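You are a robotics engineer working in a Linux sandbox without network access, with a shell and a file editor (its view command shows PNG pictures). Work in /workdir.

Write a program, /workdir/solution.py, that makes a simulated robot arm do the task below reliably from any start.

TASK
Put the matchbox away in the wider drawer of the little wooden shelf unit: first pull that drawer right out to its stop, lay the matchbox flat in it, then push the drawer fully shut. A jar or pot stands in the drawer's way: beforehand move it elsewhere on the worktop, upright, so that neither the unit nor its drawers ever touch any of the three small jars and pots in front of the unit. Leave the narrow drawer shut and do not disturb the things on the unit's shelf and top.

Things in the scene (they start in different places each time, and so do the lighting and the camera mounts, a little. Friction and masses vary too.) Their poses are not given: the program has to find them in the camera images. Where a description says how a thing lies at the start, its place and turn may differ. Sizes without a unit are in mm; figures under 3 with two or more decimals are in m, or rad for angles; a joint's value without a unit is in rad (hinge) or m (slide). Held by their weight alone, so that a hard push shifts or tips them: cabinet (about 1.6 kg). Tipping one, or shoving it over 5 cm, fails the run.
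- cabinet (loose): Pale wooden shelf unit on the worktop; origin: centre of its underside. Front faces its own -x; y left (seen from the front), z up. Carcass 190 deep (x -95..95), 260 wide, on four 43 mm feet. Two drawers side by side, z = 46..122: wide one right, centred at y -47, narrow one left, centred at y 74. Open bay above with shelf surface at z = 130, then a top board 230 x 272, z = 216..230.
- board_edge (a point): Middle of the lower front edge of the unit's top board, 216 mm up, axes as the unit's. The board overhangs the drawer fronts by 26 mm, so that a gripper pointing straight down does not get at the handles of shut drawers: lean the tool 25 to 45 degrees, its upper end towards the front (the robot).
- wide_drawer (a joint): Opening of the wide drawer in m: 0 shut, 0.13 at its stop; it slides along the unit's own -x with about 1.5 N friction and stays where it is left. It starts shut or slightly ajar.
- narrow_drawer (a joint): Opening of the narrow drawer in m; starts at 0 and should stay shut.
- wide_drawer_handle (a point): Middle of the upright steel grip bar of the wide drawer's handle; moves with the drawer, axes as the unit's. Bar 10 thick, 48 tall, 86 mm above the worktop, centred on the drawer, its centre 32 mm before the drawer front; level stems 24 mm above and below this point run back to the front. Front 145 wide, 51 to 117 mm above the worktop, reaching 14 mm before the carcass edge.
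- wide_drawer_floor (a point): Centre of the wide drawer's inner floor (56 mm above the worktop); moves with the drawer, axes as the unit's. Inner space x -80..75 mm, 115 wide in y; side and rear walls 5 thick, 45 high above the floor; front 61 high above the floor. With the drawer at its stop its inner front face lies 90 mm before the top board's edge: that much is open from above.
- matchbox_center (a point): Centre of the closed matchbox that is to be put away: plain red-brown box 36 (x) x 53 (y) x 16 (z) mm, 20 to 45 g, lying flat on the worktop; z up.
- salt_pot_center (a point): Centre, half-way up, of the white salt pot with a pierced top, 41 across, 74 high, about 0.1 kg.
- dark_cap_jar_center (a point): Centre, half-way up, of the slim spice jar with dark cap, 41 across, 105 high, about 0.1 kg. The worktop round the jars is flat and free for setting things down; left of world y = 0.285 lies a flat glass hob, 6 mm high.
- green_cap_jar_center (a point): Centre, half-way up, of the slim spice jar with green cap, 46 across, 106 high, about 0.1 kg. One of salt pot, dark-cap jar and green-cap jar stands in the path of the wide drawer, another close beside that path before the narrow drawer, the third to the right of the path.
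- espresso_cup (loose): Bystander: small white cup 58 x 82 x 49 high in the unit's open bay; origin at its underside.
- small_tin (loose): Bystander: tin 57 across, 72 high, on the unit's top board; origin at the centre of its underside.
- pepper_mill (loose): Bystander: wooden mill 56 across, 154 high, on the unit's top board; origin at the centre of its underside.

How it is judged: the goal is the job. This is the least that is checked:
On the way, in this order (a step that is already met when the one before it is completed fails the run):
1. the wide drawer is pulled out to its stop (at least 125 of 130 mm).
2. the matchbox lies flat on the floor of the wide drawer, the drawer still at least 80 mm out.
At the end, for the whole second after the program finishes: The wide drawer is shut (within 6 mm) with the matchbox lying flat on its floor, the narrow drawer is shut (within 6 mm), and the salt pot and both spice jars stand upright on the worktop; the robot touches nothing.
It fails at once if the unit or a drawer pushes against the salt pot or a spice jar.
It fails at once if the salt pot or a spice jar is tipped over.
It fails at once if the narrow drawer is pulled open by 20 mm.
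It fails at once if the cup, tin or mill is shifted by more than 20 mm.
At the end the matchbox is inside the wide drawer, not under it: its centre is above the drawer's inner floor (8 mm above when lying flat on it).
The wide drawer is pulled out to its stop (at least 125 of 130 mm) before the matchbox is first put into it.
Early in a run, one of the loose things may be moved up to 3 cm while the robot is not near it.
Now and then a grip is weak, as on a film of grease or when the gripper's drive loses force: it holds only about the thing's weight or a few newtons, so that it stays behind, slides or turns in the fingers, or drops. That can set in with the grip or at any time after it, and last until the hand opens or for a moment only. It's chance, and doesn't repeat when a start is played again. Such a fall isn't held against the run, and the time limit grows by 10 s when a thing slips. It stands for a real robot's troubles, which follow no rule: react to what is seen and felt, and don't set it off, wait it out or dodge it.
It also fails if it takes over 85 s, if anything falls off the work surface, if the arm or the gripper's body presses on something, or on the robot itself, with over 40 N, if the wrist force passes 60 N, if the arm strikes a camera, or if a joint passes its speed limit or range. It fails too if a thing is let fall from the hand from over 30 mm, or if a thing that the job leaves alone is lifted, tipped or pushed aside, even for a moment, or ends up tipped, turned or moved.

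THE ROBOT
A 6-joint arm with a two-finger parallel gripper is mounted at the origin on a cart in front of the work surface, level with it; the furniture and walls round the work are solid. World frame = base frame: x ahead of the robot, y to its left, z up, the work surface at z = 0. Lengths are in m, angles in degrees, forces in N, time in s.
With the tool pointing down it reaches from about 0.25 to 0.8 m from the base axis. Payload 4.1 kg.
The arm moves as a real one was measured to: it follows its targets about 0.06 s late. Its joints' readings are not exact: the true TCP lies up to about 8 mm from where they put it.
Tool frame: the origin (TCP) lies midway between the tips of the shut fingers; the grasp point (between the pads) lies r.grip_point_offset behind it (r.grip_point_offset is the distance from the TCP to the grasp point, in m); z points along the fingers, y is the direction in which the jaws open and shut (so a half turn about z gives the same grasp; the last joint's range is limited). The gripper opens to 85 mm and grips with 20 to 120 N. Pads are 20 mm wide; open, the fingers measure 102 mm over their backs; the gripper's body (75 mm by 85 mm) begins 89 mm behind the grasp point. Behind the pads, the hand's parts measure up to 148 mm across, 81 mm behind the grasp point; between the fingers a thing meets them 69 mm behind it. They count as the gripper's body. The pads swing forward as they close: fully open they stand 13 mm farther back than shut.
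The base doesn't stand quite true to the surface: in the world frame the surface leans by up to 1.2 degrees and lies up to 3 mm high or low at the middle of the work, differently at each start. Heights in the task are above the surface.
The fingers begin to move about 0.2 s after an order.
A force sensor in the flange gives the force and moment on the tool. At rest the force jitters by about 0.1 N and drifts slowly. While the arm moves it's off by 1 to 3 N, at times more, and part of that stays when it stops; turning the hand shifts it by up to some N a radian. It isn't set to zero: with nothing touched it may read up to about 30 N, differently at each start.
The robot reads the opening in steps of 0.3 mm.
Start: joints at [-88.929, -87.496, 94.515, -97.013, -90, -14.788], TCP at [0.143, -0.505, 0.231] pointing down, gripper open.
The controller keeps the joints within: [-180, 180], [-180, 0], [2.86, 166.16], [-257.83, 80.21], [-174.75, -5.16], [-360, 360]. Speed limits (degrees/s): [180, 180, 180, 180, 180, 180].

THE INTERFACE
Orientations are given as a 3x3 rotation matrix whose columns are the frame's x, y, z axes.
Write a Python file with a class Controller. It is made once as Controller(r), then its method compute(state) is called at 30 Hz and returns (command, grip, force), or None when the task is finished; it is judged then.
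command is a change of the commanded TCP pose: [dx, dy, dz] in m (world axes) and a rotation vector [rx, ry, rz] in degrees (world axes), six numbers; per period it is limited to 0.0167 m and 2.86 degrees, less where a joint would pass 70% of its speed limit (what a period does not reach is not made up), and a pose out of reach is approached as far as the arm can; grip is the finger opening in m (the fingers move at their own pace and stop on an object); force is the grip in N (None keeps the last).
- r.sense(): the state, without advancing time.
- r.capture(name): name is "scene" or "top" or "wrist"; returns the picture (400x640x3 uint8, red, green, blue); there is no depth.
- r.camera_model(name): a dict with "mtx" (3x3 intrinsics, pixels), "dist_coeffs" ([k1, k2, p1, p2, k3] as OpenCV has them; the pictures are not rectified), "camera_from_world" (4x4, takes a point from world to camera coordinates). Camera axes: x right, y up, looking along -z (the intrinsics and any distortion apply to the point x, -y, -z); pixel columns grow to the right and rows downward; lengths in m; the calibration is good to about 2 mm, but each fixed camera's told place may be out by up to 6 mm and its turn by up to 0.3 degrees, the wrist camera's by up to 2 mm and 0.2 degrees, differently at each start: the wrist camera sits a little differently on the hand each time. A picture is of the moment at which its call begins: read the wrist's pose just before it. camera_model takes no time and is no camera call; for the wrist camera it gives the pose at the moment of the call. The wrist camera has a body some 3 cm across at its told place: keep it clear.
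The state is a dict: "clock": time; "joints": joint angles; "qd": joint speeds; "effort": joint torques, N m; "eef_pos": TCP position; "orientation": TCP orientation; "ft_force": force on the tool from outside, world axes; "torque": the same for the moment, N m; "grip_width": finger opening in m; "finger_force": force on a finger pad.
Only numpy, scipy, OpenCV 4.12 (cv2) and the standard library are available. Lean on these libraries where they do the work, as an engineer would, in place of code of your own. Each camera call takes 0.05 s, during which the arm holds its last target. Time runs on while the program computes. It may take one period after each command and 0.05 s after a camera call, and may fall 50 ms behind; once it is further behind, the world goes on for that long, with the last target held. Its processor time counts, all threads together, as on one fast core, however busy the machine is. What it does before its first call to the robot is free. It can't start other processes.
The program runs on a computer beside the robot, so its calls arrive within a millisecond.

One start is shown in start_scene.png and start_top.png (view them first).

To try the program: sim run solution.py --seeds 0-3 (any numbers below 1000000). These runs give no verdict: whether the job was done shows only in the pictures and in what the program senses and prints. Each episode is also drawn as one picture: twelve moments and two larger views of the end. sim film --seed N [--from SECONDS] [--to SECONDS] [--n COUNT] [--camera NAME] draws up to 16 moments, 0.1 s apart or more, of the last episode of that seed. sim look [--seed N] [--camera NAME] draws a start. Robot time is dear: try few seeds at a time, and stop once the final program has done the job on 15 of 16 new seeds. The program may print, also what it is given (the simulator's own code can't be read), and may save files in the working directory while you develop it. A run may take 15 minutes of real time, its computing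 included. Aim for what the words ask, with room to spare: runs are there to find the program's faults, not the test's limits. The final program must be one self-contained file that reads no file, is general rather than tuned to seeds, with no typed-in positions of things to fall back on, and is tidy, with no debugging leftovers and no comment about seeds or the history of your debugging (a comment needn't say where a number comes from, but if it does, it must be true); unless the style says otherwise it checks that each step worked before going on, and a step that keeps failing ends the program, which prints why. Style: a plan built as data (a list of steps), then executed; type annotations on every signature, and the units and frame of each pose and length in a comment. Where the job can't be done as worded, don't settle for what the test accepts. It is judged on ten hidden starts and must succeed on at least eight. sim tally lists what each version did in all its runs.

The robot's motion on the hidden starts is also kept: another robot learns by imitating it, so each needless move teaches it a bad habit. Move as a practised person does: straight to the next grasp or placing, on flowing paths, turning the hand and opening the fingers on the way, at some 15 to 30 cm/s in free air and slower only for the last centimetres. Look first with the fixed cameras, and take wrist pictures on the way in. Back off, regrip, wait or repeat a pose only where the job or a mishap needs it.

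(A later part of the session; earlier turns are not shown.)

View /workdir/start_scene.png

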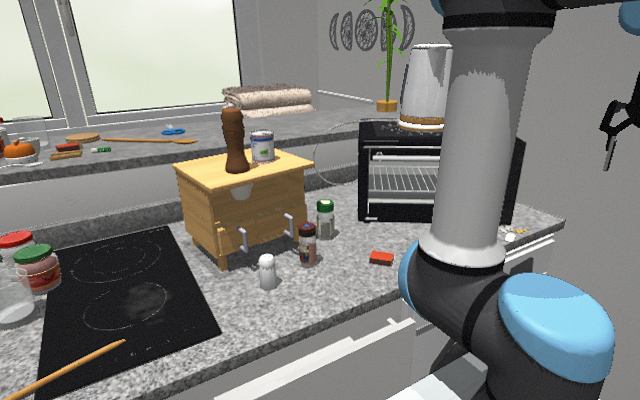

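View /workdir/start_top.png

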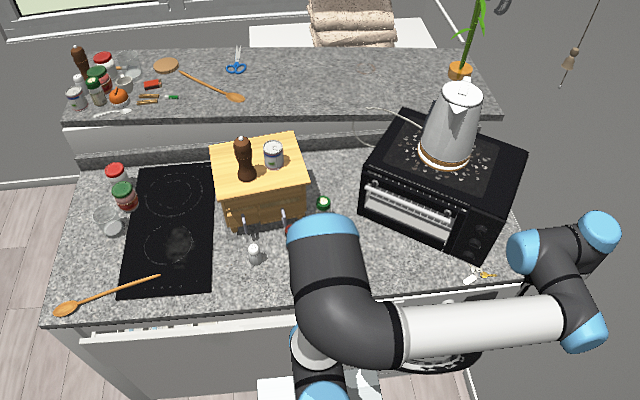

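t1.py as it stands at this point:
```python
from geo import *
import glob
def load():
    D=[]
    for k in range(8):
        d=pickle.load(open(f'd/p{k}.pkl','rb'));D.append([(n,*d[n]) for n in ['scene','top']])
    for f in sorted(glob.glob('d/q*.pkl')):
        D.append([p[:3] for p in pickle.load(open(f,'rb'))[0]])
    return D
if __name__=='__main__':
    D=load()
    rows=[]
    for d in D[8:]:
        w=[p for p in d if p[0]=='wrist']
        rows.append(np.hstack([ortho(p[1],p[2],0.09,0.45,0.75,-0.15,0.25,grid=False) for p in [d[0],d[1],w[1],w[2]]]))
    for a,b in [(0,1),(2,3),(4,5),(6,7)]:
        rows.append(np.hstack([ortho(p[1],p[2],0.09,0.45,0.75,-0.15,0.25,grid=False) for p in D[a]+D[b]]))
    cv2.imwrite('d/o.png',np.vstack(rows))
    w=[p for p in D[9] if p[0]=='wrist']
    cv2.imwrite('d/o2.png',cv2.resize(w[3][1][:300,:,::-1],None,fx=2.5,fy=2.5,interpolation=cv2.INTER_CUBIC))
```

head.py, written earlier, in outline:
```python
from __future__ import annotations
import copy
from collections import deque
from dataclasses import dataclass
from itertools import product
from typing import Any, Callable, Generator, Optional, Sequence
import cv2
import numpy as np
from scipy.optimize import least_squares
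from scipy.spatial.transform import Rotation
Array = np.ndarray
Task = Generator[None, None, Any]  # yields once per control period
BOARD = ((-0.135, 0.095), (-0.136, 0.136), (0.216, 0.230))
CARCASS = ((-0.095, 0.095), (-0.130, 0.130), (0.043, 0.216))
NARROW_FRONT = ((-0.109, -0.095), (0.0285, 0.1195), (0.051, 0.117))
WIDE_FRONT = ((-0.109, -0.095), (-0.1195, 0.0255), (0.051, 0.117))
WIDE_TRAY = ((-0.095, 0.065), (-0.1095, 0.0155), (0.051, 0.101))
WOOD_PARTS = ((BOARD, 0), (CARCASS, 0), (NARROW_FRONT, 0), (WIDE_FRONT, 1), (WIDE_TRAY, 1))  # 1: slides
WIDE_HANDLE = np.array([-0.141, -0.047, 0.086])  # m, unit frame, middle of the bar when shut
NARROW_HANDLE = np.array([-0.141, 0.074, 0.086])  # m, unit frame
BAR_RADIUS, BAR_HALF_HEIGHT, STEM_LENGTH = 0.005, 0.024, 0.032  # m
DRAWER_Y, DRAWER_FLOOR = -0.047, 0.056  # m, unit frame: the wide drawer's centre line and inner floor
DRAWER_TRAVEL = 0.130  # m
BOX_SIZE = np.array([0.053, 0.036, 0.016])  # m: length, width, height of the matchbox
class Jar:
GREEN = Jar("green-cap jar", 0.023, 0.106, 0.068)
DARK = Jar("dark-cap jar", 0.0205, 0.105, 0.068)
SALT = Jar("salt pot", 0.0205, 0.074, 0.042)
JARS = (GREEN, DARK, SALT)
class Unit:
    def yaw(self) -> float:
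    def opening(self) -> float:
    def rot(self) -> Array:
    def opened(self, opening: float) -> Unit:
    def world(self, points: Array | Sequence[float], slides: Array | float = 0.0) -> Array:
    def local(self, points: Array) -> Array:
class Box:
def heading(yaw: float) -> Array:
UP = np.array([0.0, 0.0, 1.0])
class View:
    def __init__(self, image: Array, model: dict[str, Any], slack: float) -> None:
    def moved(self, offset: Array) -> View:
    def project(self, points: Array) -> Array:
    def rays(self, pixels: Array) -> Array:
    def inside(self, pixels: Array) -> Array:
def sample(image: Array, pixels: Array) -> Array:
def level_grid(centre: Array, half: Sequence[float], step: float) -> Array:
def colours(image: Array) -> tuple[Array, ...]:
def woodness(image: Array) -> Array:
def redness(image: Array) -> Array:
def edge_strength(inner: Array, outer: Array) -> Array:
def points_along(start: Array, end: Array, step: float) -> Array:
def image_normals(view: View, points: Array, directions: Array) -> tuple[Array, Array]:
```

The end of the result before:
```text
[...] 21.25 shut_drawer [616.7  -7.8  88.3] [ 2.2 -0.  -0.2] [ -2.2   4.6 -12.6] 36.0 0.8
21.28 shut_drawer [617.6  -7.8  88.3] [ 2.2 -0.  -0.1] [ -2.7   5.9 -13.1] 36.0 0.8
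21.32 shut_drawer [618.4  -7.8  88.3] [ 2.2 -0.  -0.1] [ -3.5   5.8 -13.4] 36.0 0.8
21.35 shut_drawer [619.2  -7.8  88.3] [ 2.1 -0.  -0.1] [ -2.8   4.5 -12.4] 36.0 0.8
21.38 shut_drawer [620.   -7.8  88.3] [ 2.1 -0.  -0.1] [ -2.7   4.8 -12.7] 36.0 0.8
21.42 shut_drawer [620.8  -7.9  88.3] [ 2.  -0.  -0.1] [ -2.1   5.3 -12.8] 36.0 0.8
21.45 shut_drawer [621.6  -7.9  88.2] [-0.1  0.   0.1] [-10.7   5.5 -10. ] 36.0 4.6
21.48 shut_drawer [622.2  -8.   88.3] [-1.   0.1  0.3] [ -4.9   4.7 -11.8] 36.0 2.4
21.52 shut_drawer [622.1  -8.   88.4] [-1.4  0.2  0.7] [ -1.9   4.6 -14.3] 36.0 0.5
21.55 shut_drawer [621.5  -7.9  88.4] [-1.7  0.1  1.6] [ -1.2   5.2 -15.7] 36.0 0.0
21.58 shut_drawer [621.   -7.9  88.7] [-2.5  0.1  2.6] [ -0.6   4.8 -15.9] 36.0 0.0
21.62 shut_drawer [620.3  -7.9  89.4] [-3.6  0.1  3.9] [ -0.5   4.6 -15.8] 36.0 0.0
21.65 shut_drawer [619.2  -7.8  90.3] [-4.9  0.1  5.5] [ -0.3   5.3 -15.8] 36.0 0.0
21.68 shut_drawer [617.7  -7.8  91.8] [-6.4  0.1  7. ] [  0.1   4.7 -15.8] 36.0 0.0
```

```bash
cd /workdir; cat > t4.py <<'E'
from t1 import *
from head import *
L=pickle.load(open('d/r261824.pkl','rb'))
D=load()
def crop(im,x0,y0,x1,y1,s=5):
    o=cv2.resize(im[y0:y1,x0:x1,::-1],None,fx=s,fy=s,interpolation=cv2.INTER_CUBIC)
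    for x in range(x0,x1,20): cv2.putText(o,str(x),((x-x0)*s,12),0,.4,(0,255,255));cv2.line(o,((x-x0)*s,0),((x-x0)*s,2000),(0,160,160))
    for y in range(y0,y1,20): cv2.putText(o,str(y),(0,(y-y0)*s),0,.4,(0,255,255));cv2.line(o,(0,(y-y0)*s),(2000,(y-y0)*s),(0,160,160))
    return o
d=D[8]; print([p[0] for p in d])
cv2.imwrite('d/o.png',np.hstack([crop(d[9][1],320,100,500,280),crop(d[10][1],350,110,530,290)]))
E
python3 t4.py
```

View /workdir/d/o.png

```text
['scene', 'top', 'wrist', 'scene', 'top', 'wrist', 'scene', 'top', 'wrist', 'scene', 'top', 'wrist', 'scene', 'top', 'wrist', 'scene', 'top']
```

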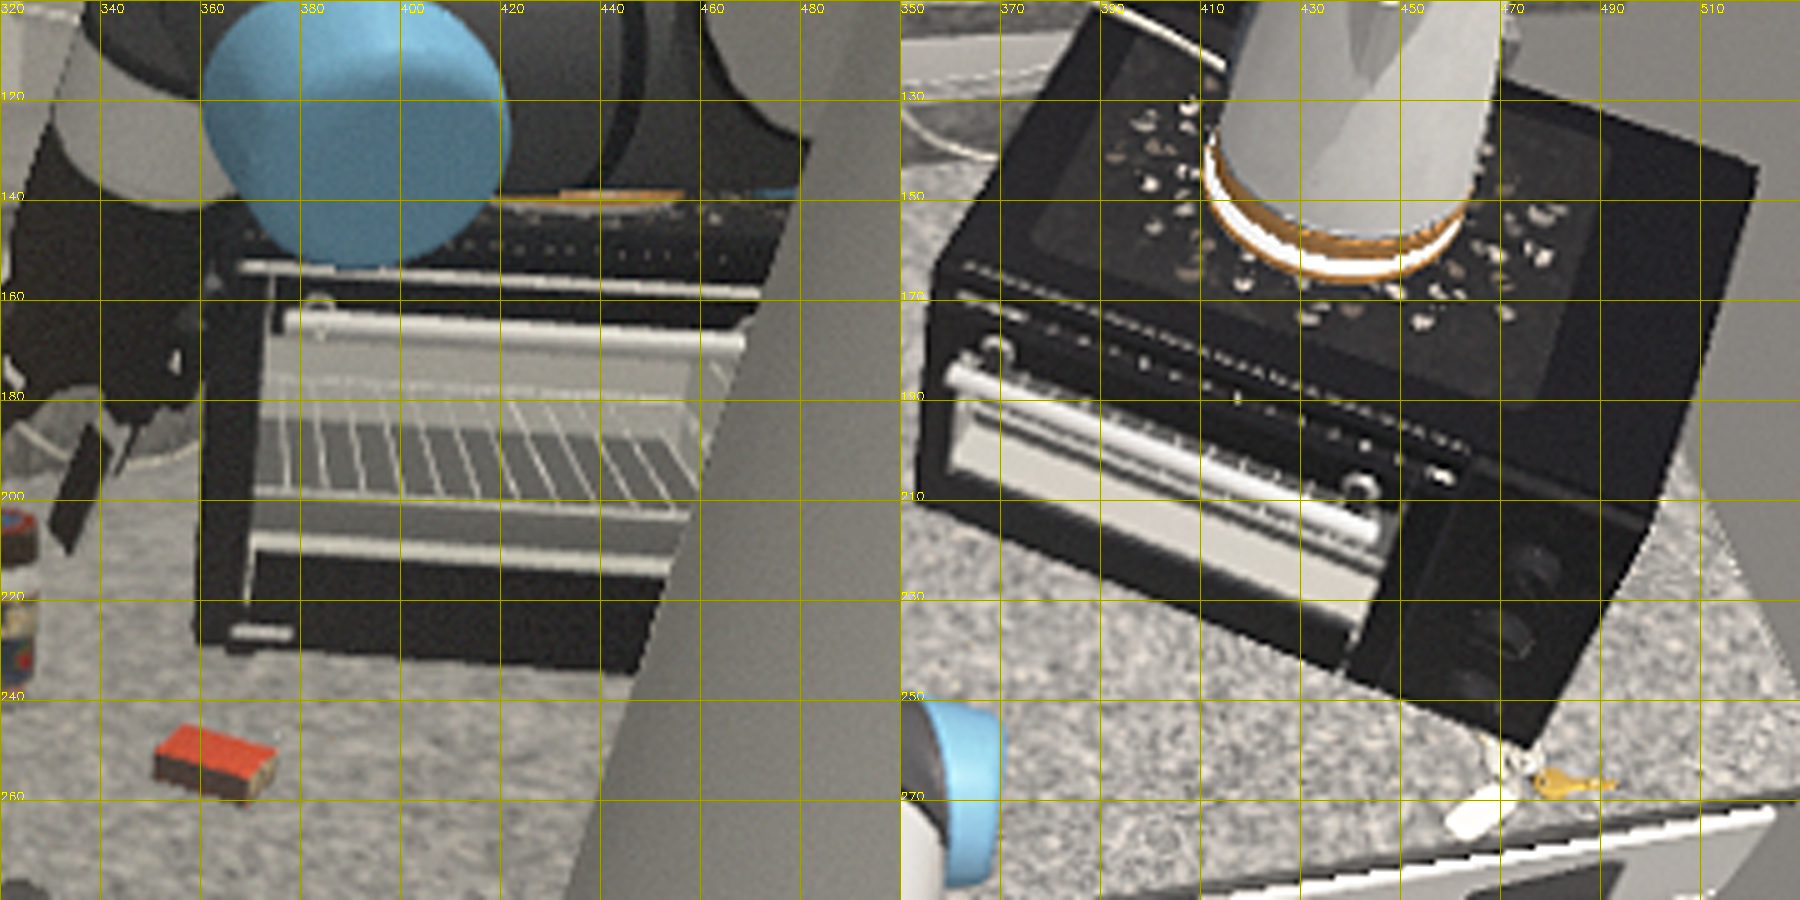

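```bash
cd /workdir; cat > t5.py <<'E'
from t1 import *
from head import *
D=load();d=D[8]
a,b=View(*d[9][1:],0),View(*d[10][1:],0)
def tri(p,q):
    r,s=a.rays([p])[0],b.rays([q])[0]
    t=np.linalg.lstsq(np.c_[r,-s],b.eye-a.eye,rcond=None)[0];P,Q=a.eye+t[0]*r,b.eye+t[1]*s;print((P+Q)/2,np.linalg.norm(P-Q))
tri((377,164),(359.5,184.5));tri((468.5,168.5),(445.5,216));tri((359,228),(353,210));tri((368,153),(362,169))
# oven bottom corner in the other starts
L=pickle.load(open('d/r261824.pkl','rb'))
ims=[ortho(x[1][1],x[1][2],0.012,0.35,0.75,-0.55,-0.1,res=0.0015) for x in D[:8]]
cv2.imwrite('d/o.png',np.vstack([np.hstack(ims[:4]),np.hstack(ims[4:])]))
p=L['pics'][8];v=View(p[1],p[2],0);print(v.project(np.array([0.5094,-0.1417,0.082])),v.project(np.array([0.455,-0.0885,0.082])))
E
python3 t5.py
```

View /workdir/d/o.png

```text
[ 0.5879 -0.1902  0.2245] 0.001177577427985106
[ 0.4586 -0.3985  0.2159] 0.026727647571580578
[ 0.6446 -0.1898  0.0195] 0.003391284902141786
[ 0.6379 -0.2031  0.2381] 0.011828263394448015
[543.7956 321.3198] [464.5046 426.247 ]
```

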